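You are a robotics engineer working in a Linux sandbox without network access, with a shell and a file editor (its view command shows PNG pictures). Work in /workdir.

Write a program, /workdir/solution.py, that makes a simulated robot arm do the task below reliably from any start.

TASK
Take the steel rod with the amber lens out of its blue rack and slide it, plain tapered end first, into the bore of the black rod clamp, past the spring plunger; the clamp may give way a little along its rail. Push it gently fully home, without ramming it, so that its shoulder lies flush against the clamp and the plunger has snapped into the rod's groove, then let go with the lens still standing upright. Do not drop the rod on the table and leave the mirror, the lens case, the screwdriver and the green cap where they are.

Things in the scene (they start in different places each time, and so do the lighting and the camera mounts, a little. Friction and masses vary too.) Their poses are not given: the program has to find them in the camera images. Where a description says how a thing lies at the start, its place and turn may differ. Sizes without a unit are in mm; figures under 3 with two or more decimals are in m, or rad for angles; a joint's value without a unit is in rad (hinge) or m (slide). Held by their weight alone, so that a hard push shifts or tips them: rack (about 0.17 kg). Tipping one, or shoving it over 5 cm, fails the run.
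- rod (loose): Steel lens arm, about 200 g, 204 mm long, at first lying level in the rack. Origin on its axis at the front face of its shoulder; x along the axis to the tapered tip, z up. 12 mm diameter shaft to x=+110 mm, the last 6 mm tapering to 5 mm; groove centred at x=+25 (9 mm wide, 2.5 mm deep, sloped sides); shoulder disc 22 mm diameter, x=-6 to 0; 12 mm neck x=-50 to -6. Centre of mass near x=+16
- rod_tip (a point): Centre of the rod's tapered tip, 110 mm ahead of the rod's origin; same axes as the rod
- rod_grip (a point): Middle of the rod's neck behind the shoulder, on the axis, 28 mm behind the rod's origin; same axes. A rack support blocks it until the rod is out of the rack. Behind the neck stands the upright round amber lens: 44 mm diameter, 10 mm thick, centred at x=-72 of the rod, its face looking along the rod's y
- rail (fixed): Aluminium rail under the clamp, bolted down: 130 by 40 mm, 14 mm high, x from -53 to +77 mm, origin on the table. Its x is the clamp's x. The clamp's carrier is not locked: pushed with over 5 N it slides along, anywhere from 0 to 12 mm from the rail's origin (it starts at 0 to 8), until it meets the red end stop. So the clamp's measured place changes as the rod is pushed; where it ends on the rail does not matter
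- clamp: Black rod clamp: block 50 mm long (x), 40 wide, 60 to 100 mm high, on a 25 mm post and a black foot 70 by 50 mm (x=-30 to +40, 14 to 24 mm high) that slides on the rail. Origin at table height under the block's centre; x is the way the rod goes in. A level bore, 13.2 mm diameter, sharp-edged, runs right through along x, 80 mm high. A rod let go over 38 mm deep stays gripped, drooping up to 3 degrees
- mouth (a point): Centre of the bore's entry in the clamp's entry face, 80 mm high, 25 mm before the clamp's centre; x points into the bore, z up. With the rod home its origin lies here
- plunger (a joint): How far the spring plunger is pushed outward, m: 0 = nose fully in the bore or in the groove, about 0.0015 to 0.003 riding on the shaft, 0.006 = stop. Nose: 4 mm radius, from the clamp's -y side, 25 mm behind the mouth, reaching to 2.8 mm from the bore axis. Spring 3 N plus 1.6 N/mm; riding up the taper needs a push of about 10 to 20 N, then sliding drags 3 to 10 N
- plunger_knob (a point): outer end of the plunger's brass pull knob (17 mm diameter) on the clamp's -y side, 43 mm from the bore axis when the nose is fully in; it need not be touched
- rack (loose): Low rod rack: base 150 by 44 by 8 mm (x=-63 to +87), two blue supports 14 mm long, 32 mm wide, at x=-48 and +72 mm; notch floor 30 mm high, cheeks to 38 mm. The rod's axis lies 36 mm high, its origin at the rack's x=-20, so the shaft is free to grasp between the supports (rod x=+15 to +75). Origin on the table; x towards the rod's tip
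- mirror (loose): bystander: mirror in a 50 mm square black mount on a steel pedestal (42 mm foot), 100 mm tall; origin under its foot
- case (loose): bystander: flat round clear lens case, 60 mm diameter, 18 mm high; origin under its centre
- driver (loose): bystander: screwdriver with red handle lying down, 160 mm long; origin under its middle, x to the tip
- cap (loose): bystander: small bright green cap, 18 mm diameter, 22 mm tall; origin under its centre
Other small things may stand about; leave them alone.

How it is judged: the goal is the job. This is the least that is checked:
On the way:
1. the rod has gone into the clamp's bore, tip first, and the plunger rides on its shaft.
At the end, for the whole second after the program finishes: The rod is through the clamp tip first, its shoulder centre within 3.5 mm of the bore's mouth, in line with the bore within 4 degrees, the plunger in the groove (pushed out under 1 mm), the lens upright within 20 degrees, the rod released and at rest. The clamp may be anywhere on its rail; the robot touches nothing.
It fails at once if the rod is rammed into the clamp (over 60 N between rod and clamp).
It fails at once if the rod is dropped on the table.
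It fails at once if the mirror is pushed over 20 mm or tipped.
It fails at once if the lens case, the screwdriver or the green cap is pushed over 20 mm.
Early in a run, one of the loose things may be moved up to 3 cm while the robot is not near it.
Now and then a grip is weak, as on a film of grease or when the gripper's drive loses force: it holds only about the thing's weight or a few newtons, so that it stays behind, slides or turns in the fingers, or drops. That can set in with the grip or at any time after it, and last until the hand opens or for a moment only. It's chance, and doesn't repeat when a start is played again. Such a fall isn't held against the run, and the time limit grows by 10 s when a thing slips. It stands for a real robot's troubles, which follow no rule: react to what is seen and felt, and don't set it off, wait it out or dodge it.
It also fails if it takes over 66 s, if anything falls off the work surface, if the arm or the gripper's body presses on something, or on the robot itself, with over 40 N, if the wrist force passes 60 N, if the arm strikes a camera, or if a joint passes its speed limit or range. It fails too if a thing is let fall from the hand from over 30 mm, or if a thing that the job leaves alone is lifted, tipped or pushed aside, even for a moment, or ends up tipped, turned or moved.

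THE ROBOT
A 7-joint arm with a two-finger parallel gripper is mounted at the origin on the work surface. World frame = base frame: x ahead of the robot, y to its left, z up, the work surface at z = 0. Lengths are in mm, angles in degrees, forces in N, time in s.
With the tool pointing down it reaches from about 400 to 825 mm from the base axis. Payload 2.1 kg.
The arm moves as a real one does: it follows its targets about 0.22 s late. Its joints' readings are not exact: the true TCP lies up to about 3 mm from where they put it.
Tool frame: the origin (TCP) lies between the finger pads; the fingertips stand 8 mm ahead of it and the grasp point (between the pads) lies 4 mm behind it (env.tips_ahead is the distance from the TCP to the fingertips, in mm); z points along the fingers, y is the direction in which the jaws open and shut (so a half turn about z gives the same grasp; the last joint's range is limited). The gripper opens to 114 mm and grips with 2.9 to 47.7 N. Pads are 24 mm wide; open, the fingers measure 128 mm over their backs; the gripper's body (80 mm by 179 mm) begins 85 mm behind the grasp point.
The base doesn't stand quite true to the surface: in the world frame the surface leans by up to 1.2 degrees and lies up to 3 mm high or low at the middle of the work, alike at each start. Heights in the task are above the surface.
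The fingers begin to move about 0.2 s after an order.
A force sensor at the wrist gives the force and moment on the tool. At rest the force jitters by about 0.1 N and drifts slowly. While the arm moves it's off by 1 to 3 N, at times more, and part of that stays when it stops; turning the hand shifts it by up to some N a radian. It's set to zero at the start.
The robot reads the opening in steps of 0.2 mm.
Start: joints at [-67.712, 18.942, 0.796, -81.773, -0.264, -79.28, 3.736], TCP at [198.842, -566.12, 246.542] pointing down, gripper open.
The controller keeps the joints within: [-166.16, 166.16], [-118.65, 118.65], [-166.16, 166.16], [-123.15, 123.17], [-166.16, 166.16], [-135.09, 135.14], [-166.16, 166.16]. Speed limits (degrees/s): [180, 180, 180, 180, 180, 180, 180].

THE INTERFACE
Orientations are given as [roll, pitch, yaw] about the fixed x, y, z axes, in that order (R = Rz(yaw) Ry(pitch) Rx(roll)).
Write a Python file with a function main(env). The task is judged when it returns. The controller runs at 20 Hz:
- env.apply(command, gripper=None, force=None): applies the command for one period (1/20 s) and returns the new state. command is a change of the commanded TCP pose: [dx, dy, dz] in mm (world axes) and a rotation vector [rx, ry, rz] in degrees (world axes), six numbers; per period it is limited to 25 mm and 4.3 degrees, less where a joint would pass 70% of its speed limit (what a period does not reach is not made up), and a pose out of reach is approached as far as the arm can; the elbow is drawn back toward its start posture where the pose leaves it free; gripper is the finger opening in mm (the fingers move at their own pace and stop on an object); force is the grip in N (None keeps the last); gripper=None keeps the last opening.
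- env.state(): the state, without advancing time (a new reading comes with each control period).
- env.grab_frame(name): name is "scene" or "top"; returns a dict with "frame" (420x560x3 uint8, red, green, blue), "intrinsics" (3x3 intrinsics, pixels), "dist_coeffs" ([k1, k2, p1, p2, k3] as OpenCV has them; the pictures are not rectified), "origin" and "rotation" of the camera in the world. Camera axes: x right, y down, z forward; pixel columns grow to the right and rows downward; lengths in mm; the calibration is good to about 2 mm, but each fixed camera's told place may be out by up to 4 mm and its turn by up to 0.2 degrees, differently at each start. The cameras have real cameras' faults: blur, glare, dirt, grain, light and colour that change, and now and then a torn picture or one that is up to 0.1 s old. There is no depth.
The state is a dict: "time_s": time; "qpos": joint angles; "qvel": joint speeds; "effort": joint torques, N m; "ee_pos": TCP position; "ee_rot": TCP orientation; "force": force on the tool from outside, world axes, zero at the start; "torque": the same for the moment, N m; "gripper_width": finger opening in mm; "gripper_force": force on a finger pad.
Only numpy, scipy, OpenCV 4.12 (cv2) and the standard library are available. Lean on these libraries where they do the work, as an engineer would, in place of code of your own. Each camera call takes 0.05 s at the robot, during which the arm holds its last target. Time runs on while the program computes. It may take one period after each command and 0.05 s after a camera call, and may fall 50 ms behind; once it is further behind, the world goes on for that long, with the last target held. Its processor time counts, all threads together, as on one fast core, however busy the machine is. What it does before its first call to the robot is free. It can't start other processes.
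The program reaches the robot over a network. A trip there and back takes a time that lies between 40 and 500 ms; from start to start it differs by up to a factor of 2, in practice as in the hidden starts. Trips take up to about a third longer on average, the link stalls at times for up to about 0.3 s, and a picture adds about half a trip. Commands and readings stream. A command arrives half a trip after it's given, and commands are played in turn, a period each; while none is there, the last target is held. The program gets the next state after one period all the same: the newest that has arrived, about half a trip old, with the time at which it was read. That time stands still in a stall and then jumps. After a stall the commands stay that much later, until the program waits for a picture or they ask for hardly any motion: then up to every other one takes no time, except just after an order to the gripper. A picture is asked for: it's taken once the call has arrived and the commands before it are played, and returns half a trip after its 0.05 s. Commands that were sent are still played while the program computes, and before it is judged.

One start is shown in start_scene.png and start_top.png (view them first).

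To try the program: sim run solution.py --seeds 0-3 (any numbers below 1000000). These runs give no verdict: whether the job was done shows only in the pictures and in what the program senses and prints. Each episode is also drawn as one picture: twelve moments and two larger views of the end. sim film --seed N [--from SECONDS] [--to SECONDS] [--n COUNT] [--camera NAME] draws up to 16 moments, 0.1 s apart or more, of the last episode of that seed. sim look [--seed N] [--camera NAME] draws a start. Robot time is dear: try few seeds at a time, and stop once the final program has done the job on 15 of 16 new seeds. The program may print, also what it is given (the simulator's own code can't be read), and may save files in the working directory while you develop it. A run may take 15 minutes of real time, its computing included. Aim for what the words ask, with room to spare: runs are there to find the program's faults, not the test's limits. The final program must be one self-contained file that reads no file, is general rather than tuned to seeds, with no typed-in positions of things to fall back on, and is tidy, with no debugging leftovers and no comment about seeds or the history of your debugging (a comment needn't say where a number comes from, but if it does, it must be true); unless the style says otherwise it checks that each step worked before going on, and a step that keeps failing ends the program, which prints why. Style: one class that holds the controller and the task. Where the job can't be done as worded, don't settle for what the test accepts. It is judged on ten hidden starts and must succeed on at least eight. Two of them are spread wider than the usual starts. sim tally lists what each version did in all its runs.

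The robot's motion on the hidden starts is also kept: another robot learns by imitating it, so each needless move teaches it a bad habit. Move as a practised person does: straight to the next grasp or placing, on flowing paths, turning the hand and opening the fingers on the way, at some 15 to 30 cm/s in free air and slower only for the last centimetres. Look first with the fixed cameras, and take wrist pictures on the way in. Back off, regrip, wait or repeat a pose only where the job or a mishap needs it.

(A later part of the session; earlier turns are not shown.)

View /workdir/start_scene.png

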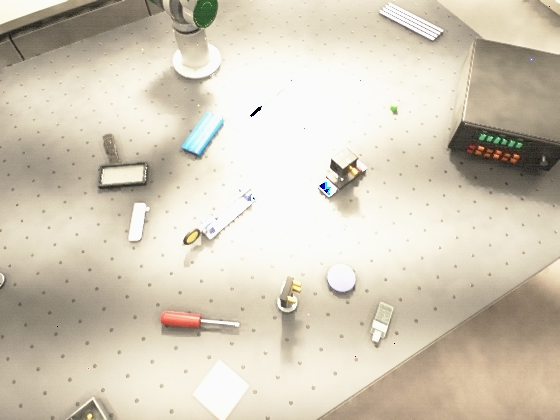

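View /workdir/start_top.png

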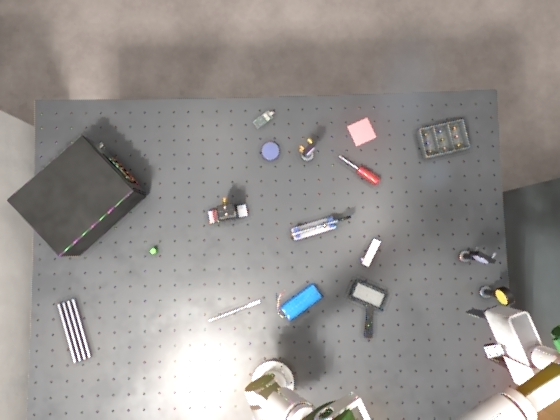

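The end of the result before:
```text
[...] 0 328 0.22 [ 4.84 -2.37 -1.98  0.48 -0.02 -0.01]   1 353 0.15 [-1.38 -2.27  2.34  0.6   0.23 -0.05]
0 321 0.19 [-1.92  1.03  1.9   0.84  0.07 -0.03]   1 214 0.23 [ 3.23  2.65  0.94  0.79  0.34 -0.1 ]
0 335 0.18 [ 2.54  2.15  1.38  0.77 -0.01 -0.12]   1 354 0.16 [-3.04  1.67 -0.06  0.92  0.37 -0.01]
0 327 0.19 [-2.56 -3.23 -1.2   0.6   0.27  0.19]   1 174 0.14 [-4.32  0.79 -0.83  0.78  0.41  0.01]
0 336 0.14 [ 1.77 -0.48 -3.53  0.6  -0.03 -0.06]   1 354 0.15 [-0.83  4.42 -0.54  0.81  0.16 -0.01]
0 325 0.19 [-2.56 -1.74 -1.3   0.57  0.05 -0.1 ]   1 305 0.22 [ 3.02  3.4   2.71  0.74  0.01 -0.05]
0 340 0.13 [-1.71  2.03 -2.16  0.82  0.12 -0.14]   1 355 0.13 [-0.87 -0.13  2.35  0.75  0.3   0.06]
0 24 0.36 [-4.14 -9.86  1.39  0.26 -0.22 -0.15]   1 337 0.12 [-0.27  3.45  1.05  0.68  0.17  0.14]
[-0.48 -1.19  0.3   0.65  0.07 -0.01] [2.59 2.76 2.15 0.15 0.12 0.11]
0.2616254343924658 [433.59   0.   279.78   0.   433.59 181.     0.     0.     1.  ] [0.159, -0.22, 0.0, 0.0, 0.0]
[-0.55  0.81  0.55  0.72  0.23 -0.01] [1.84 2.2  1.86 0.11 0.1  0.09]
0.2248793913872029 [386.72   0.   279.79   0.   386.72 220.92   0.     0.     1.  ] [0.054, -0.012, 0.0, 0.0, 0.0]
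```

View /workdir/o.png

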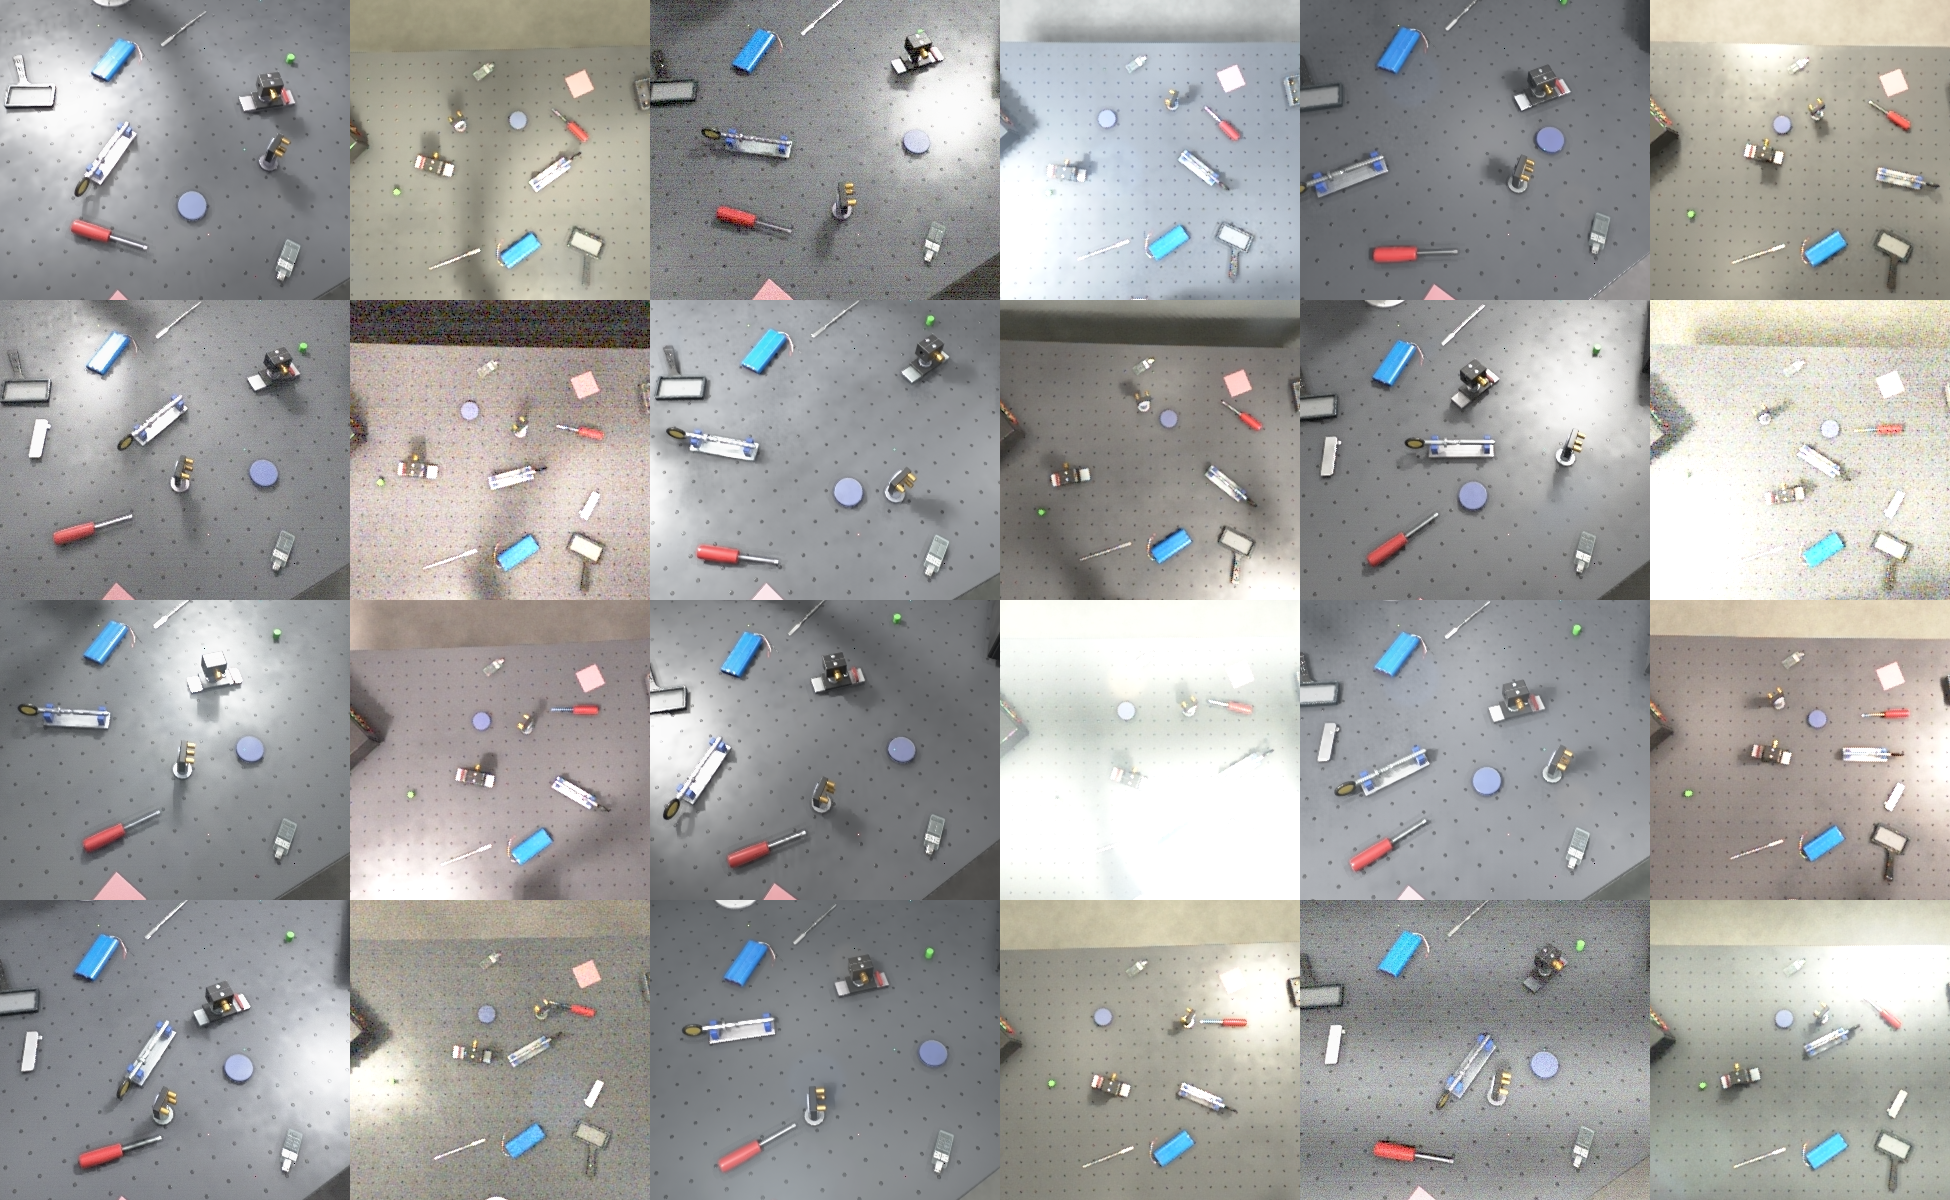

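```bash
cd /workdir; cat > vis.py <<'E'
from types import SimpleNamespace

import cv2
import numpy as np
from scipy.interpolate import BSpline
from scipy.ndimage import gaussian_filter1d, maximum_filter, maximum_filter1d
from scipy.spatial.transform import Rotation, Slerp

cv2.setNumThreads(1)


# ---------------------------------------------------------------- poses

def pose(xyz=(0, 0, 0), rpy=(0, 0, 0)):
    T = np.eye(4)
    T[:3, :3] = Rotation.from_euler("xyz", rpy, degrees=True).as_matrix()
    T[:3, 3] = xyz
    return T


def transform(T, points):
    return np.asarray(points, float) @ T[:3, :3].T + T[:3, 3]


def angles(T):
    return Rotation.from_matrix(T[:3, :3]).as_euler("xyz", degrees=True)


inv, norm = np.linalg.inv, np.linalg.norm

HOLE_PITCH = 50.0
WORLD_FROM_BENCH = pose((525, 0, 0.4), (0.69, 0.15, 0)) @ pose((-525, 0, 0))


# ---------------------------------------------------------------- shapes

def solid(x, y, z, axis=None, base=False):
    """A box, or the cylinder about `axis` that fills it. A single number is a half size.

    `base` marks the part of a model on which the rest can slide along x.
    """
    lo, hi = np.array([(-s, s) if np.isscalar(s) else s for s in (x, y, z)], float).T
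    return SimpleNamespace(centre=(lo + hi) / 2, half=(hi - lo) / 2, axis=axis, base=base)


ROD = [solid((0, 107), 6, 6, 0), solid((-6, 0), 11, 11, 0), solid((-50, -6), 6, 6, 0),
       solid((-94, -50), 5, 22, 1)]
RACK = [solid((-43, 107), 22, (-36, -28), base=True)] + [
    solid((x - 7, x + 7), y, (-28, 2), base=True) for x in (-28, 92) for y in ((-16, -7), (7, 16))]
CLAMP = [solid((0, 50), 20, 20), solid((12.5, 37.5), 12.5, (-56, -20), 2),
         solid((-5, 65), 25, (-66, -56)), solid((16.5, 33.5), (-43, -33), 8.5, 1),
         solid((-28, 102), 20, (-80, -66), base=True), solid((77, 85), 20, (-66, -54), base=True)]

BLUE, AMBER, RED = range(3)
RACK_COLOURS = [((x, y, 2), BLUE) for x in (-28, 92) for y in (-12, 12)] + [((-72, 0, 0), AMBER)]
CLAMP_COLOURS = [((25, -36, 0), AMBER), ((25, -36, 5), AMBER), ((77, -9, -56), RED), ((77, 9, -56), RED)]


def hidden(solids, points, eye):
    """Which points have one of the solids between them and the eye."""
    ray = eye - points + 1e-9
    out = np.zeros(len(points), bool)
    for s in solids:
        p, half = points - s.centre, s.half - 0.3
        a, b = (-half - p) / ray, (half - p) / ray
        near, far = np.minimum(a, b).max(1), np.maximum(a, b).min(1)
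        if s.axis is not None:
            across = np.arange(3) != s.axis
            q, d = p[:, across], ray[:, across]
            dd = (d * d).sum(1)
            mid = -(q * d).sum(1) / dd
            chord = np.sqrt(np.maximum(mid ** 2 - ((q * q).sum(1) - half[across][0] ** 2) / dd, 0))
            near, far = np.maximum(near, mid - chord), np.minimum(far, mid + chord)
        out |= far > np.maximum(near, 0)
    return out


def outline(solids, eye, slide=0.0, step=3.0):
    """Points on the edges seen from the eye, their tangents, and which belong to the base."""
    solids = [SimpleNamespace(**{**vars(s), "centre": s.centre + (slide * s.base, 0, 0)}) for s in solids]
    rows = []
    for s in solids:
        edges = []
        for k in range(3) if s.axis is None else [s.axis]:
            w, u, v = np.eye(3)[[k, k - 1, k - 2]]
            if s.axis is None:
                offsets = [(i * u + j * v) * s.half for i in (-1, 1) for j in (-1, 1)]
            else:
                radius, sight = s.half[k - 1], eye - s.centre
                side = u * (sight @ v) - v * (sight @ u)
                offsets = [i * radius * side / norm(side) for i in (-1, 1)]
                a = np.arange(0, 2 * np.pi, step / radius)[:, None]
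                edges += [(radius * (u * np.cos(a) + v * np.sin(a)) + i * w * s.half,
                           v * np.cos(a) - u * np.sin(a)) for i in (-1, 1)]
            n = max(1, int(2 * s.half[k] / step))
            line = ((2 * np.arange(n)[:, None] + 1) / n - 1) * w * s.half
            edges += [(line + offset, 0 * line + w) for offset in offsets]
        points, tangents = (np.vstack(e) for e in zip(*edges))
        rows.append(np.c_[points + s.centre, tangents, np.full(len(points), s.base)])
    rows = np.vstack(rows)
    rows = rows[~hidden(solids, rows[:, :3], eye)]
    return rows[:, :3], rows[:, 3:6], rows[:, 6]


# ---------------------------------------------------------------- vision

def project(view, points):
    p = (points - view.pose[:3, 3]) @ view.pose[:3, :3]
    x, y = p[..., 0] / p[..., 2], p[..., 1] / p[..., 2]
    k1, k2, p1, p2, k3 = view.dist
    r2 = np.minimum(x * x + y * y, 1.0)
    gain = 1 + r2 * (k1 + r2 * (k2 + r2 * k3)) + 2 * (p1 * y + p2 * x)
    return np.stack([(x * gain + p2 * r2) * view.K[0, 0] + view.K[0, 2],
                     (y * gain + p1 * r2) * view.K[1, 1] + view.K[1, 2]], -1)


def sample(image, pixels, mode=cv2.INTER_LINEAR):
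    return cv2.remap(image, pixels.astype(np.float32), None, mode)


def find_holes(image, count=900):
    """Sub-pixel centres of the clearest small dark spots."""
    grey = cv2.GaussianBlur(np.log(cv2.cvtColor(image, cv2.COLOR_RGB2GRAY) + 20), (0, 0), 1.2)
    xx, yy, xy = (cv2.Sobel(grey, -1, *order) for order in ((2, 0), (0, 2), (1, 1)))
    pit = xx + yy
    score = pit / 2 - np.sqrt((xx - yy) ** 2 / 4 + xy ** 2)
    peak = (score == cv2.dilate(score, np.ones((7, 7)))) & (score > 0.02)
    v, u = np.array(np.nonzero(peak[3:-3, 3:-3])) + 3
    best = np.argsort(-score[v, u])[:count]
    v, u = v[best], u[best]
    after, before = np.c_[pit[v, u + 1], pit[v + 1, u]], np.c_[pit[v, u - 1], pit[v - 1, u]]
    shift = (after - before) / np.maximum(2 * (2 * pit[v, u, None] - after - before), 1e-6)
    return (np.c_[u, v] + shift)[abs(shift).max(1) < 1]


def register(view):
    """The camera's pose corrected on the bench's hole grid, or None if the grid is not seen."""
    pixels = find_holes(view.image)
    if len(pixels) < 50:
        return None
    rays = np.c_[cv2.undistortPoints(pixels[:, None], view.K, view.dist)[:, 0], np.ones(len(pixels))]
    T = view.pose.copy()
    for tolerance in (11, 6, 4, 2.5, 2):
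        d = rays @ T[:3, :3].T
        spots = T[:3, 3] - d * T[2, 3] / d[:, 2:]
        holes = (np.floor(spots / HOLE_PITCH) + 0.5) * HOLE_PITCH * (1, 1, 0)
        near = norm(spots - holes, axis=1) < tolerance
        if near.sum() < 50:
            return None
        back = inv(T)
        _, turn, shift = cv2.solvePnP(holes[near], pixels[near], view.K, view.dist,
                                      cv2.Rodrigues(back[:3, :3])[0], back[:3, 3:].copy(), True)
        back[:3, :3], back[:3, 3:] = cv2.Rodrigues(turn)[0], shift
        T = inv(back)
    return T


def feature_maps(image):
    """Edge direction (as a doubled angle) and blue, amber and red tint, all of bounded strength."""
    smooth = cv2.GaussianBlur(image, (0, 0), 0.7)
    grey = cv2.cvtColor(smooth, cv2.COLOR_RGB2GRAY)
    local = cv2.GaussianBlur(image, (0, 0), 1.3) + 20
    around = cv2.medianBlur(cv2.resize(image, None, fx=0.25, fy=0.25, interpolation=cv2.INTER_AREA)
                            .astype(np.uint8), 15)
    r, g, b = cv2.split(np.log(local / (cv2.resize(around, image.shape[1::-1]) + np.float32(20))))
    tints = [b - (r + g) / 2, np.minimum(r, g) - b, r - np.maximum(g, b)]
    return grey, [np.clip(t / 0.25, 0, 1) for t in tints]


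def search(views, solids, colours, rests, area, count=4, cell=3.5):
    """The likeliest poses of a model anywhere in the area, at any heading.

    `rests` are the poses, at the origin and heading zero, in which the thing can lie.
    """
    margin = int(120 / cell)
    xs, ys = (lo + cell * np.arange(-margin, (hi - lo) / cell + margin) for lo, hi in area)
    nx, ny = len(xs) - 2 * margin, len(ys) - 2 * margin
    floor = np.stack(np.meshgrid(xs, ys, [0.0], indexing="ij"), -1)[:, :, 0]
    middle = np.array([xs.mean(), ys.mean(), 0])
    turns = [pose(rpy=(0, 0, yaw)) @ rest for rest in rests for yaw in range(0, 360, 6)]
    scores = np.zeros((len(turns), nx, ny), np.float32)
    for view in views:
        grey, tints = feature_maps(view.image)
        pixels, eye, layers = project(view, floor).astype(np.float32), view.pose[:3, 3], {}

        def layer(height):
            """The picture's features laid onto the level plane at this height."""
            if height not in layers:
                k = eye[2] / (eye[2] - height)
                i, j = (1 - k) * (eye[:2] - floor[0, 0, :2]) / cell
                at = cv2.warpAffine(pixels, np.array([[k, 0, j], [0, k, i]]), pixels.shape[1::-1],
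                                    flags=cv2.WARP_INVERSE_MAP | cv2.INTER_LINEAR,
                                    borderMode=cv2.BORDER_REPLICATE)
                flat = sample(grey, at)
                gx, gy = cv2.Scharr(flat, -1, 0, 1, scale=1 / 32), cv2.Scharr(flat, -1, 1, 0, scale=1 / 32)
                power = gx * gx + gy * gy + 30
                layers[height] = [(gy * gy - gx * gx) / power, -2 * gx * gy / power] + [
                    sample(t, at) for t in tints]
            return layers[height]

        def vote(score, points, channels, weights):
            cells = np.rint(points / (cell, cell, 4)).astype(int) + (margin, margin, 0)
            for (i, j, k), channel, weight in zip(cells.tolist(), channels, weights):
                cv2.scaleAdd(layer(4 * k)[channel][i:i + nx, j:j + ny], weight, score, score)

        for T, score in zip(turns, scores):
            points, tangents, _ = outline(solids, transform(inv(T), eye - middle), step=14)
            points, (tx, ty, tz) = transform(T, points), T[:3, :3] @ tangents.T
            level = abs(tz) < 0.4
            for channel, weight in enumerate((tx * tx - ty * ty, 2 * tx * ty)):
                use = level & (abs(weight) > 0.3)
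                vote(score, points[use], [channel] * use.sum(), weight[use] / level.sum())
            vote(score, transform(T, [p for p, _ in colours]), [2 + c for _, c in colours],
                 [0.4 / len(colours)] * len(colours))
    best, found = scores.max(0), []
    for _ in range(count):
        i, j = np.unravel_index(best.argmax(), best.shape)
        found.append(pose(floor[i + margin, j + margin]) @ turns[scores[:, i, j].argmax()])
        DBG.append(best[i,j])
        best[max(i - 4, 0):i + 5, max(j - 4, 0):j + 5] = -np.inf
    return found
DBG=[]

REACH_PX, STEP_PX = 7, 0.2
SCATTER = np.random.default_rng(0).standard_normal((9, 120, 7))


def edge_profiles(view, solids, T, slide, screens):
    """Edge strength across each visible model edge, and how the pose shifts that edge, in pixels."""
    eye = view.pose[:3, 3]
    points, tangents, base = outline(solids, transform(inv(T), eye), slide)
    seen = np.ones(len(points), bool)
    for shape, where in screens:
        seen &= ~hidden(shape, transform(inv(where) @ T, points), transform(inv(where), eye))
    across = np.arange(-REACH_PX, REACH_PX + STEP_PX / 2, STEP_PX)
    if not seen.any():
        return np.zeros((0, len(across))), np.zeros((0, 7))
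    points, tangents, base = points[seen], tangents[seen], base[seen]
    pixels = project(view, transform(T, points))
    flow = project(view, transform(T, points[:, None] + np.eye(3))) - pixels[:, None]
    along = np.einsum("nk,nkc->nc", tangents, flow)
    length = norm(along, axis=1, keepdims=True) + 1e-9
    along /= length
    normal = along[:, ::-1] * (1, -1)
    lever = np.einsum("nkc,nc->nk", flow, normal)
    line = pixels[:, None] + across[:, None] * normal[:, None]
    strip = sum(sample(view.image, line + s * along[:, None], cv2.INTER_CUBIC) for s in (-1, 0, 1)) / 3
    slope = gaussian_filter1d(cv2.cvtColor(strip, cv2.COLOR_RGB2YCrCb), 0.5 / STEP_PX, axis=1, order=1)
    edge = norm(slope, axis=2) / STEP_PX
    edge /= maximum_filter1d(edge, int(3 / STEP_PX), axis=1) + 15
    edge = (edge - edge.mean(1, keepdims=True)) * length / length.mean()
    return edge, np.c_[lever, np.radians(np.cross(points, lever)), base * lever[:, 0]]


def fit(views, solids, T, spread, slide=0.0, screens=(), rounds=2):
    """Move a model until its edges lie on the pictures' edges.

    `spread` is the uncertainty along and about the model's own axes, and of its base's slide;
    zero holds a freedom fixed. `screens` are (solids, pose) pairs that may hide the model.
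    """
    spread = np.array(spread, float)
    for n in range(rounds):
        edge, jacobian = (np.vstack(x) for x in zip(*(edge_profiles(v, solids, T, slide, screens) for v in views)))
        rows = np.arange(len(edge)) * edge.shape[1]
        step, shape = np.zeros(7), np.diag(spread) / 2 ** n
        for scatter in SCATTER:
            tries = step + np.vstack([scatter, -scatter]) @ shape
            at = np.clip((tries @ jacobian.T + REACH_PX) / STEP_PX + 0.5, 0, edge.shape[1] - 1)
            scores = edge.take(rows + at.astype(int)).sum(1) / max(len(edge), 1)
            best = tries[np.argsort(-scores)[:24]]
            step = best[:12].mean(0)
            shape = 1.1 * np.linalg.qr(best - step, mode="r") / np.sqrt(len(best))
        T, slide = T @ pose(step[:3], step[3:6]), slide + step[6]
    return SimpleNamespace(pose=T, slide=slide, score=scores.max())
E
cat > t1.py <<'E'
import os;os.environ['OPENBLAS_NUM_THREADS']='1'
from vis import *
import pickle,glob,time
np.set_printoptions(precision=2,suppress=True,linewidth=200)
def mk(f):
    v=SimpleNamespace(image=f['frame'].astype('f4'),K=np.array(f['intrinsics']),dist=np.array(f['dist_coeffs']),pose=inv(WORLD_FROM_BENCH)@pose(f['origin'],f['rotation']))
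    T=register(v)
    if T is None: print('NOREG')
    else: v.pose=T
    return v
def draw(v,S,r,h,c=(20,0,-20),size=400):
    u0=np.rint(project(v,transform(r.pose,c))).astype(int)-h;k=size/2/h
    im=cv2.resize(cv2.getRectSubPix(v.image.astype('u1'),(2*h,2*h),tuple(u0+h-.5))[...,::-1],(size,size),interpolation=cv2.INTER_CUBIC)
    p=project(v,transform(r.pose,outline(S,transform(inv(r.pose),v.pose[:3,3]),r.slide)[0]))
    for q in (p-u0+.5)*k: cv2.circle(im,(int(q[0]),int(q[1])),1,(0,255,0),-1)
    return im
if __name__=='__main__':
  fs=sorted(glob.glob('data/g_*'),key=os.path.getmtime);out=[];res=[]
  for n,fn in enumerate(fs):
    s,fr=pickle.load(open(fn,'rb'));t0=time.time();V=[mk(f) for f in fr[:2]];row=[];rr=[]
    for S,C,z,sl in ((ROD+RACK,RACK_COLOURS,36,0),(CLAMP,CLAMP_COLOURS,80,-4)):
        DBG.clear();t1=time.time()
        c=search(V,S,C,[pose((0,0,z))],((330,800),(-450,450)));t2=time.time()
        sp=(3,3,0,0,0,3,3 if sl else 0)
        F=[fit(V,S,T,sp,sl) for T in c];r=F[0];t3=time.time()
        D=[inv(r.pose)@fit([v],S,r.pose,np.array(sp)/2,r.slide).pose for v in V]
        print(n,np.r_[r.pose[:2,3],angles(r.pose)[2],r.slide],np.array(DBG),np.array([f.score for f in F]),*[np.r_[d[:2,3],angles(d)[2]] for d in D],np.array([t2-t1,t3-t2]))
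        row+=[draw(v,S,r,h) for v,h in zip(V,(34,24) if sl else (52,36))];rr.append(r)
    out.append(np.hstack(row));res.append((V,rr))
  cv2.imwrite('o.png',np.vstack([out[i] for i in (0,2,3,6,12)]));pickle.dump(res,open('res.pkl','wb'))
E
python3 t1.py
```

View /workdir/o.png

```text
0 [ 622.13 -285.82  106.52    0.  ] [1.79 1.44 1.02 0.92] [0.18 0.15 0.08 0.07] [ 0.13 -0.07  0.16] [ 0.04  0.83 -0.74] [7.91 0.49]
0 [432.37 139.96  93.27  -0.86] [1.59 1.28 0.95 0.83] [0.26 0.26 0.17 0.04] [ 0.81 -0.52  0.12] [-0.09  0.56 -0.2 ] [1.85 0.45]
1 [ 614.02 -198.52   86.29    0.  ] [1.73 1.51 1.   0.91] [0.21 0.18 0.06 0.18] [0.11 0.12 1.18] [-0.53  0.18 -0.46] [3.71 0.42]
1 [517.17 186.38  70.25  -8.01] [1.19 0.78 0.77 0.77] [0.21 0.05 0.05 0.04] [ 0.64  1.96 -2.74] [-0.65  0.37  0.51] [0.84 0.35]
2 [537.92 -85.36  82.87   0.  ] [1.37 1.09 0.79 0.78] [0.22 0.18 0.07 0.06] [ 0.44 -0.27  0.04] [-0.04 -0.02 -0.29] [3.67 0.49]
2 [528.81 154.05 108.48  -3.78] [1.43 0.85 0.75 0.71] [0.26 0.14 0.05 0.14] [ 1.11 -0.05  0.72] [-0.89 -0.39 -0.1 ] [0.94 0.32]
3 [ 585.68 -159.52   93.79    0.  ] [1.63 1.44 1.04 1.01] [0.19 0.15 0.14 0.06] [-0.14 -0.31  0.11] [0.11 0.22 0.02] [3.65 0.52]
3 [465.91  97.77  73.43  -4.68] [1.64 0.93 0.93 0.86] [0.25 0.1  0.24 0.15] [ 0.03 -0.28 -0.07] [ 0.08  1.03 -0.47] [0.85 0.37]
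4 [ 534.64 -239.19  124.68    0.  ] [1.52 1.29 0.83 0.82] [0.2  0.17 0.08 0.07] [-0.02  0.63  0.73] [ 0.05 -0.58 -0.34] [1.12 0.39]
4 [546.22 159.04  73.35  -5.36] [1.68 0.87 0.85 0.81] [0.24 0.24 0.24 0.04] [-0.16 -0.46 -0.1 ] [0.09 1.64 0.07] [0.46 0.31]
5 [ 499.54 -233.12   51.63    0.  ] [1.46 1.29 0.96 0.79] [0.21 0.17 0.06 0.08] [ 0.25 -0.29  0.  ] [-0.39  0.89  0.41] [0.95 0.42]
5 [495.68 218.87  80.5    0.18] [1.2  0.71 0.7  0.7 ] [0.2  0.13 0.04 0.12] [ 0.25 -0.38  0.02] [-0.81  1.18  5.53] [0.7 0.4]
6 [ 499.03 -378.87   79.26    0.  ] [1.8  1.52 0.95 0.91] [0.2  0.17 0.06 0.05] [ 0.18 -0.11 -0.49] [-0.02  1.3  -0.51] [1.05 0.44]
6 [569.64  84.71  78.49  -2.62] [1.69 0.96 0.87 0.77] [0.27 0.25 0.06 0.27] [-0.26 -0.25  0.03] [-0.18  1.06 -0.09] [0.53 0.3 ]
NOREG
7 [ 517.05 -106.04  106.49    0.  ] [1.58 1.34 0.88 0.85] [0.24 0.18 0.06 0.17] [0.65 0.11 0.19] [-0.87 -0.19  0.06] [1.9 0.5]
7 [524.66 214.01  84.7   -9.14] [1.4  0.82 0.81 0.78] [0.23 0.14 0.12 0.08] [-0.22 -1.44  0.19] [-0.83  0.55  0.56] [0.85 0.37]
8 [ 458.59 -313.27   53.01    0.  ] [1.71 1.48 0.87 0.8 ] [0.24 0.19 0.05 0.08] [-0.1  -0.11  0.6 ] [ 0.34  0.11 -0.51] [1.18 0.44]
8 [493.52 222.52 102.01  -7.11] [1.63 0.84 0.79 0.78] [0.25 0.2  0.1  0.06] [ 0.27 -0.14  0.37] [ 0.43  0.32 -0.15] [0.6 0.3]
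9 [ 546.53 -108.44   58.1     0.  ] [1.43 1.23 0.82 0.76] [0.22 0.18 0.06 0.07] [-0.2  -0.39  0.29] [-0.79  0.43  0.17] [2.67 0.48]
9 [447.19   2.53 101.07  -4.8 ] [1.47 0.84 0.81 0.77] [0.22 0.05 0.17 0.05] [ 1.25  0.19 -0.33] [-0.01  0.86 -0.68] [0.64 0.29]
10 [ 421.44 -279.77   58.33    0.  ] [1.64 1.35 0.98 0.88] [0.25 0.21 0.07 0.06] [ 0.22 -0.22  0.07] [-0.77  0.1   0.3 ] [0.89 0.48]
10 [490.01  55.65  75.92  -4.17] [1.4  0.83 0.79 0.78] [0.24 0.17 0.09 0.05] [ 0.1  -0.56 -0.62] [-0.16  0.07  0.73] [0.73 0.42]
11 [ 518.08 -351.31  120.5     0.  ] [1.04 0.81 0.59 0.56] [0.16 0.12 0.06 0.06] [ 0.13 -0.09  0.26] [ 0.99 -0.57 -0.37] [1.5  0.39]
11 [456.89  27.03  71.19  -0.66] [1.25 0.66 0.65 0.64] [0.19 0.17 0.04 0.03] [-0.25 -0.2  -0.35] [1.49 0.83 0.04] [0.52 0.31]
12 [ 564.25 -273.99   90.04    0.  ] [1.75 1.46 0.99 0.87] [0.22 0.18 0.14 0.05] [ 0.15 -0.36 -0.04] [ 0.05  1.52 -0.67] [0.67 0.53]
12 [551.39  46.75  77.28  -2.71] [1.69 0.96 0.9  0.8 ] [0.27 0.11 0.19 0.26] [-0.01 -0.03 -0.44] [1.12 0.41 0.27] [0.61 0.32]
13 [ 585.16 -147.25  118.95    0.  ] [1.64 1.49 0.96 0.92] [0.21 0.16 0.07 0.18] [-0.05  0.13  0.24] [-0.16 -0.16 -0.54] [0.64 0.41]
13 [555.29  42.45  80.02  -0.08] [1.64 0.93 0.85 0.82] [0.25 0.21 0.04 0.03] [ 0.31 -0.36  0.16] [-1.28  0.21  0.42] [0.56 0.37]
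14 [ 421.78 -229.37   65.98    0.  ] [1.83 1.55 0.97 0.93] [0.26 0.2  0.19 0.08] [-0.1  -0.29  0.32] [ 0.19  0.91 -0.05] [1.41 0.49]
14 [469.58  77.96  71.83  -4.  ] [1.77 0.92 0.83 0.79] [0.28 0.17 0.15 0.26] [ 0.21  0.03 -0.29] [ 0.62 -0.38  0.34] [0.55 0.34]
15 [ 643.88 -129.07  115.43    0.  ] [1.42 1.2  0.88 0.83] [0.17 0.13 0.15 0.06] [0.38 1.07 1.23] [ 0.19 -0.24 -0.29] [3.06 0.39]
15 [513.59 161.26 104.53  -4.88] [1.53 0.83 0.75 0.7 ] [0.23 0.1  0.23 0.1 ] [0.13 0.25 0.06] [0.57 0.16 0.17] [0.5 0.3]
```

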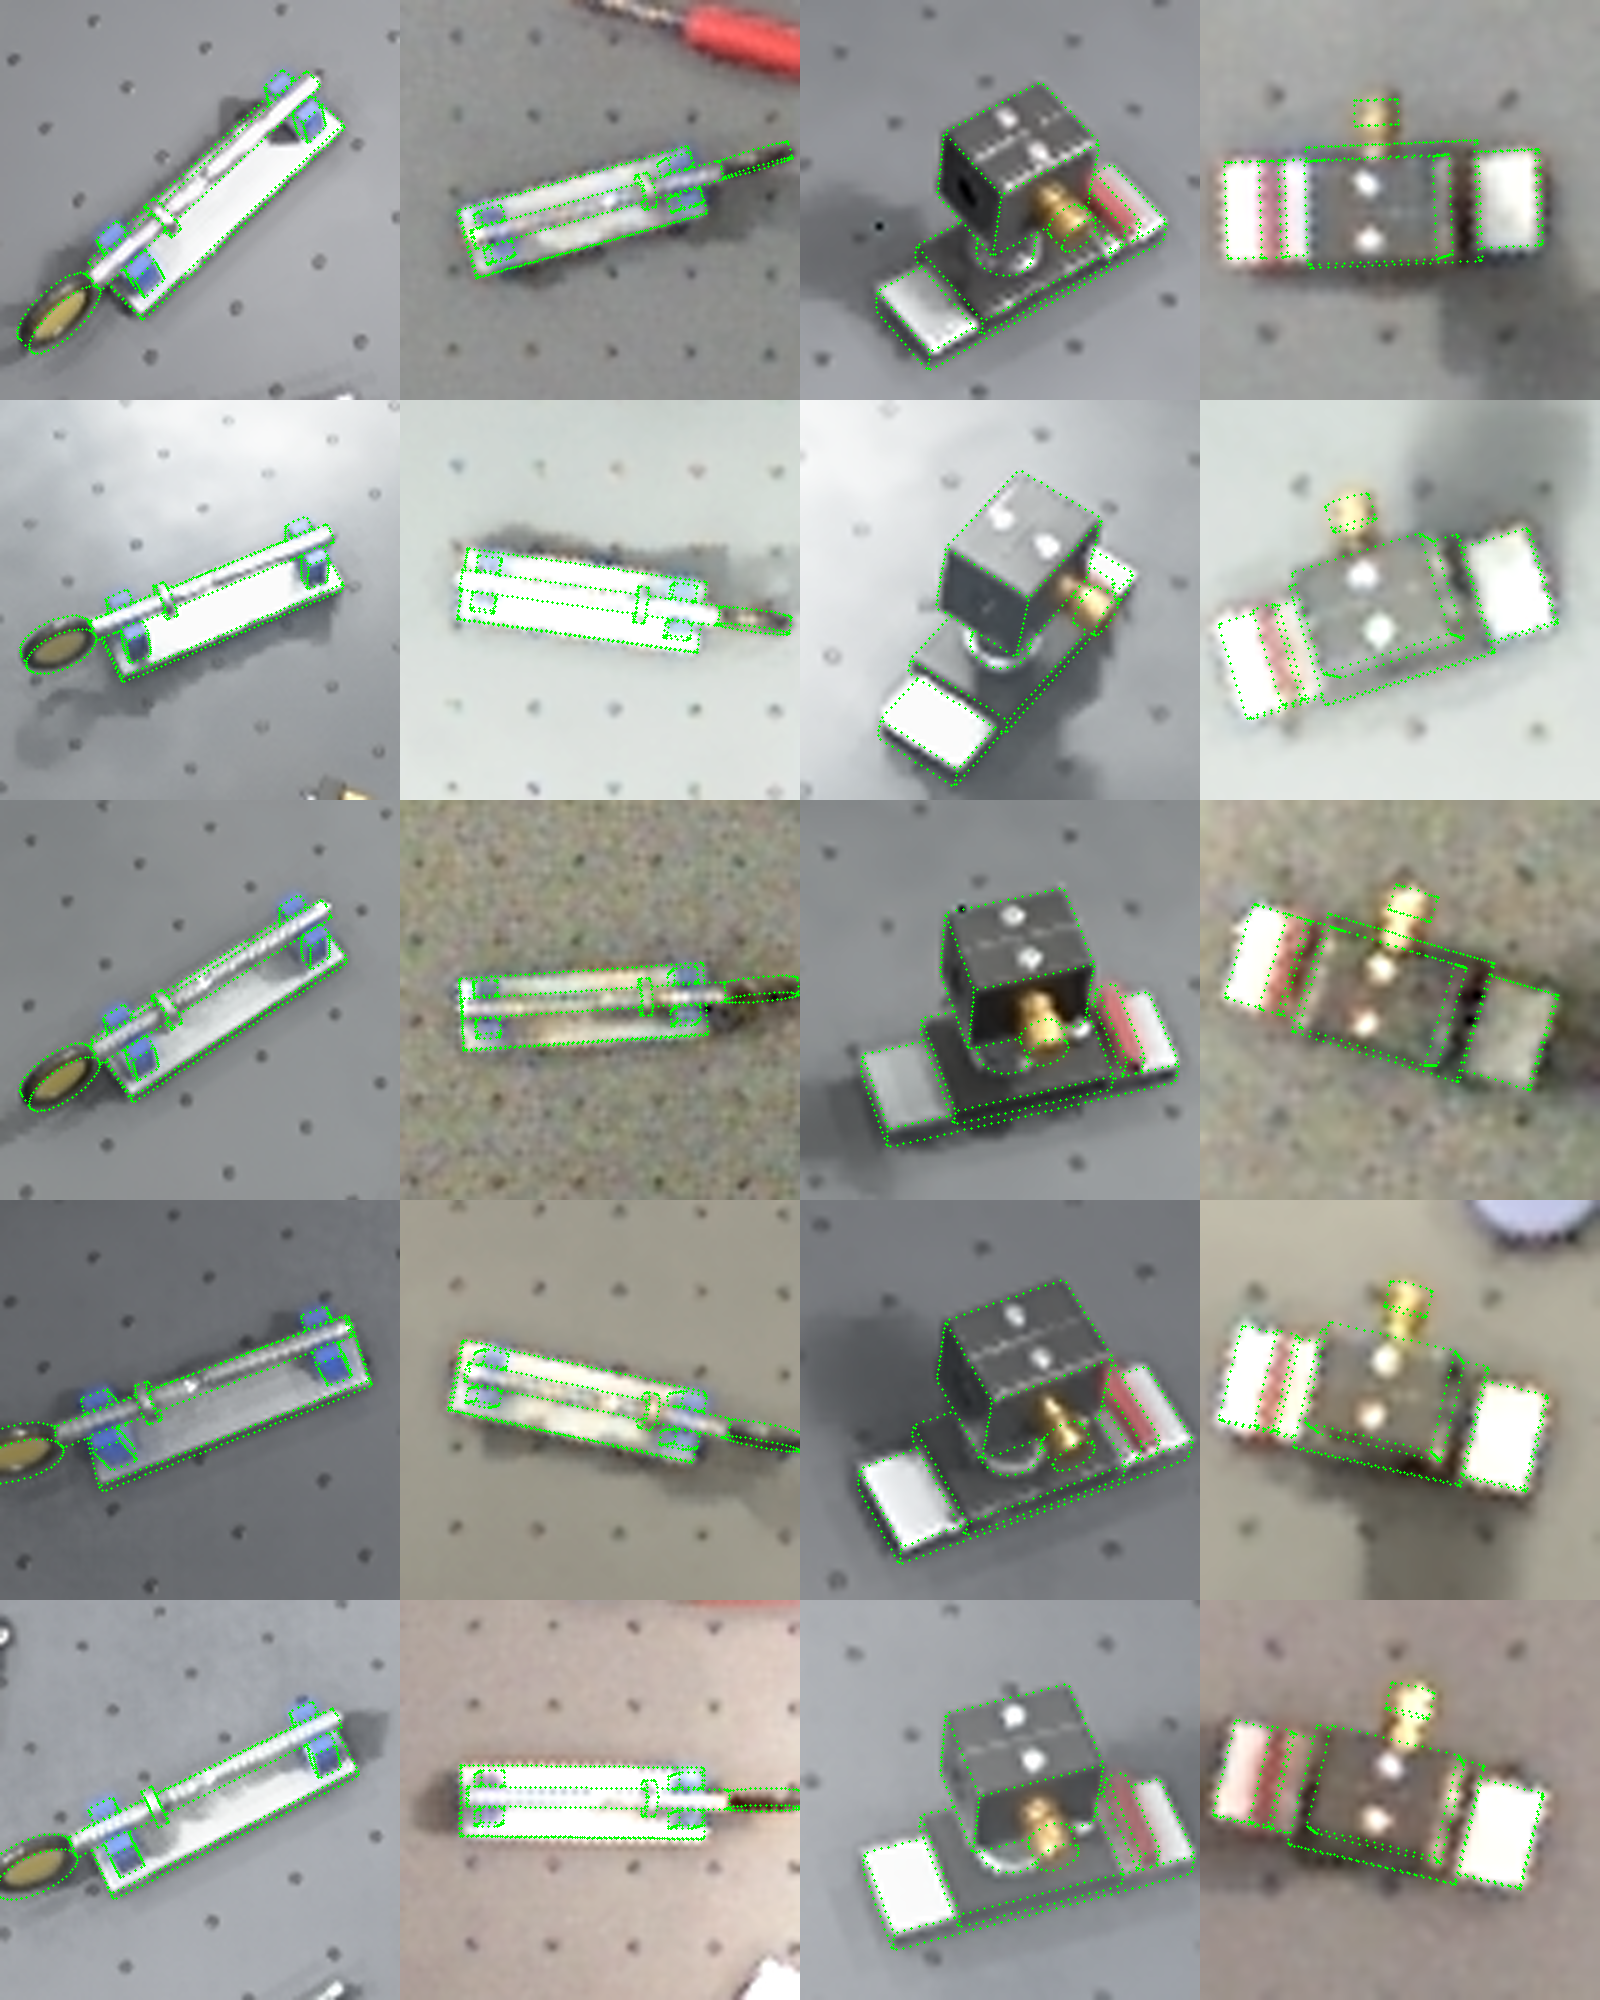

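```bash
cd /workdir; python3 - <<'E'
s=open('vis.py').read()
s=s.replace('''solid((16.5, 33.5), (-43, -33), 8.5, 1),
''','''solid((16.5, 33.5), (-43, -35), 8.5, 1),
         solid((19, 31), (-35, -20), 6, 1),
         solid((21.5, 28.5), (7, 14), (20, 21), 2), solid((21.5, 28.5), (-14, -7), (20, 21), 2),
''')
s=s.replace('''    for tolerance in (11, 6, 4, 2.5, 2):
''','''    for tolerance in (4.5, 4, 3, 2.5, 2):
''').replace('''        near = norm(spots - holes, axis=1) < tolerance
''','''        misses = (spots - holes)[:, :2]
        votes, *bins = np.histogram2d(*misses.T, np.arange(-12.5, 13))
        common = np.array(np.unravel_index(gaussian_filter(votes, 2).argmax(), votes.shape)) - 12
        near = norm(misses - common, axis=1) < tolerance
''').replace("gaussian_filter1d, maximum_filter,","gaussian_filter, gaussian_filter1d,").replace("from scipy.interpolate import BSpline\n","").replace(", Slerp","")
a=s.index('def search(');b=s.index('REACH_PX, STEP')
s=s[:a]+'''CELL, MARGIN = 4.0, 30
FLOOR = np.stack(np.meshgrid(*(np.arange(lo - MARGIN * CELL, hi + MARGIN * CELL, CELL) for lo, hi in WORK_AREA),
                             [0.0], indexing="ij"), -1)[:, :, 0]


def layer(view, level):
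    """The picture's features, laid onto the level plane so many cells above the bench."""
    if not view.layers:
        view.features, view.floor = features(view.image), project(view, FLOOR).astype(np.float32)
    if level not in view.layers:
        eye = view.pose[:3, 3]
        k = eye[2] / (eye[2] - level * CELL)
        i, j = (1 - k) * (eye[:2] - FLOOR[0, 0, :2]) / CELL
        pixels = cv2.warpAffine(view.floor, np.array([[k, 0, j], [0, k, i]]), FLOOR.shape[1::-1],
                                flags=cv2.WARP_INVERSE_MAP | cv2.INTER_LINEAR, borderMode=cv2.BORDER_REPLICATE)
        grey, *tints = cv2.split(sample(view.features, pixels))
        gx, gy = (cv2.Scharr(grey, -1, *order, scale=1 / 32) for order in ((0, 1), (1, 0)))
        power = gx * gx + gy * gy + 30
        view.layers[level] = tints + [(gy * gy - gx * gx) / power, -2 * gx * gy / power]
    return view.layers[level]


def search(views, solids, colours, rests, count=1):
    """The likeliest rough poses of a model anywhere in the work area, at any heading.

    `rests` are the poses, at the origin and heading zero, in which the thing can lie.
    """
    nx, ny = np.array(FLOOR.shape[:2]) - 2 * MARGIN
    middle = FLOOR.mean((0, 1))
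    turns = [pose(rpy=(0, 0, yaw)) @ rest for rest in rests for yaw in range(0, 360, 6)]
    best, which = np.full((nx, ny), -np.inf), np.zeros((nx, ny), int)
    for n, T in enumerate(turns):
        if n % 5 == 0:  # neighbouring headings show the same edges
            outlines = [outline(solids, transform(inv(turns[n + 2]), view.pose[:3, 3] - middle), step=14)
                        for view in views]
        score = np.zeros((nx, ny), np.float32)
        for view, (points, tangents, _) in zip(views, outlines):
            tx, ty, tz = T[:3, :3] @ tangents.T
            level = abs(tz) < 0.4
            votes = [(*p, colour, 0.4 / len(colours)) for p, colour in colours]
            for channel, weight in ((EDGE_COS, tx * tx - ty * ty), (EDGE_SIN, 2 * tx * ty)):
                votes.append(np.c_[points, 0 * tx + channel, weight / level.sum()][level & (abs(weight) > 0.4)])
            votes = np.vstack(votes)
            cells = np.rint(np.c_[transform(T, votes[:, :3]) / CELL + (MARGIN, MARGIN, 0), votes[:, 3]])
            for (i, j, k, channel), weight in zip(cells.astype(int).tolist(), votes[:, 4]):
                cv2.scaleAdd(layer(view, k)[channel][i:i + nx, j:j + ny], weight, score, score)
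        which[score > best] = n
        np.maximum(best, score, out=best)
    found = []
    for _ in range(count):
        i, j = np.unravel_index(best.argmax(), best.shape)
        found.append(pose(FLOOR[i + MARGIN, j + MARGIN]) @ turns[which[i, j]])
        best[max(i - 3, 0):i + 4, max(j - 3, 0):j + 4] = -np.inf
    return found


'''+s[b:]
s=s.replace('''def feature_maps(image):
    """Edge direction (as a doubled angle) and blue, amber and red tint, all of bounded strength."""''','''def features(image):
    """Brightness, and blue, amber and red tint against the surroundings."""''').replace("return grey, [np.clip(t / 0.25, 0, 1) for t in tints]","return cv2.merge([grey] + [np.clip(t / 0.25, 0, 1) for t in tints])")
s=s.replace("BLUE, AMBER, RED = range(3)","BLUE, AMBER, RED, EDGE_COS, EDGE_SIN = range(5)").replace("HOLE_PITCH = 50.0","WORK_AREA = ((300, 830), (-540, 480))\nHOLE_PITCH = 50.0")
open('vis.py','w').write(s)
s=open('t1.py').read()
s=s.replace("DBG.clear();","").replace(",((330,800),(-450,450))","").replace("np.array(DBG),","").replace("SimpleNamespace(image","SimpleNamespace(layers={},image").replace("res.append((V,rr))","[v.layers.clear() for v in V]")
open('t1.py','w').write(s)
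E
python3 t1.py
cat > exp.py <<'E'

import pickle,time
HAND=pose((0,0,0),(180,0,180))
def main(env):
    L=[];FR=[];S=SimpleNamespace(s=env.state(),tag='')
    B=inv(WORLD_FROM_BENCH)
    def meas(): return B@pose(S.s['ee_pos'],S.s['ee_rot'])
    S.T=meas()
    def step(T,g=None,f=None):
        R=WORLD_FROM_BENCH[:3,:3]
        S.s=env.apply(np.r_[R@(T[:3,3]-S.T[:3,3]),R@Rotation.from_matrix(T[:3,:3]@S.T[:3,:3].T).as_rotvec(degrees=True)],g,f);S.T=T
        L.append((S.tag,S.s,T))
    def move(T,dur,g=None,f=None,hold=0):
        A=S.T;rv=Rotation.from_matrix(T[:3,:3]@A[:3,:3].T).as_rotvec();n=int(dur*20)
        for i in range(1,n+1+hold):
            u=(1-np.cos(np.pi*min(1,i/n)))/2;X=np.eye(4);X[:3,:3]=Rotation.from_rotvec(u*rv).as_matrix()@A[:3,:3];X[:3,3]=A[:3,3]+u*(T[:3,3]-A[:3,3]);step(X,g if i==1 else None,f if i==1 else None)
    def look():
        V=[]
        for n in('scene','top'):
            f=env.grab_frame(n);FR.append((S.tag,n,f,env.state()))
            V.append(SimpleNamespace(layers={},image=f['frame'].astype('f4'),K=np.array(f['intrinsics']),dist=np.array(f['dist_coeffs']),pose=B@pose(f['origin'],f['rotation'])))
        return V
    try:
        V=look();t0=time.process_time()
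        for v in V: v.pose=register(v)
        rod=fit(V,ROD+RACK,search(V,ROD+RACK,RACK_COLOURS,[pose((0,0,36))])[0],(3,3,0,0,0,3,0)).pose;t1=time.process_time()
        M=fit(V,CLAMP,search(V,CLAMP,CLAMP_COLOURS,[pose((0,0,80))])[0],(3,3,0,0,0,3,3),-4).pose
        print('cpu',t1-t0,time.process_time()-t1)
        G=pose((22,0,-4))@HAND
        S.tag='hover';move(pose((0,0,90))@rod@G,2.5,40,45,8);W=look()
        for v,w in zip(V,W): w.pose=v.pose
        r2=fit(W[:1],ROD+RACK,search(W[:1],ROD+RACK,RACK_COLOURS,[pose((0,0,36))])[0],(3,3,0,0,0,3,0));print(inv(rod)@r2.pose,r2.score)
        if norm((inv(rod)@r2.pose)[:3,3])>2: rod=r2.pose
        S.tag='down';move(rod@G,.9,hold=6)
        S.tag='close';move(S.T,1.2,0)
        S.tag='lift';move(pose((0,0,100))@S.T,.9,hold=10);look()
        S.tag='carry';move(M@pose((-135,0,50))@G,1.5);move(M@pose((-120,0,0))@G,.7,hold=14);look()
        R=(WORLD_FROM_BENCH@M)[:3,:3]
        def push(d,lim):
            f0=S.s['force'];x=0
            for i in range(140):
                f=R.T@(S.s['force']-f0);v=np.clip(1+f[0]/lim,-.3,1)*.8;x+=v
                lat=np.clip(.01*f[1:],-.2,.2)
                step(pose(M[:3,:3]@np.r_[v,lat])@S.T)
                if x>d or -f[0]>lim*.92: break
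            move(S.T,.5)
        S.tag='ins';push(80,28);look()
        S.tag='open';move(S.T,.9,36)
        S.tag='back';move(S.T@pose((46,0,0)),.6,hold=5);look()
        S.tag='close2';move(S.T,1.1,0)
        S.tag='home';push(60,28);look()
        S.tag='open2';move(S.T,.8,40);move(pose((0,0,90))@S.T,.8,hold=5);look()
    finally:
        pickle.dump((L,FR,rod,M),open('data/exp.pkl','wb'))
E
cat vis.py exp.py > e.py; sim run e.py --seeds 3
cat > pl.py <<'E'
from vis import *
import pickle
L,FR,rod,M=pickle.load(open('data/exp.pkl','rb'));W=WORLD_FROM_BENCH@M
f=lambda a,w=6,p=1:' '.join('%*.*f'%(w,p,x) for x in a)
for i,(tag,s,T) in enumerate(L):
    if i%(2 if tag in('ins','home','close','open') else 5): continue
    X=inv(W)@pose(s['ee_pos'],s['ee_rot']);C=inv(M)@T
    print('%-6s%5.2f'%(tag,s['time_s']),f(C[:3,3]),'|',f((X-C)[:3,3],5),'|',f(angles(X@inv(C)),4),'|',f(s['force']@W[:3,:3],5),'|',f(s['torque']@W[:3,:3],5,2),'|',f([s['gripper_width'],s['gripper_force'],s['qpos'][6]],4))
cv2.imwrite('o.png',np.vstack([np.hstack([FR[i+k][2]['frame'][...,::-1] for i in I]) for I in((2,4,6),(8,12,14)) for k in(0,1)]))
E
python3 pl.py
```

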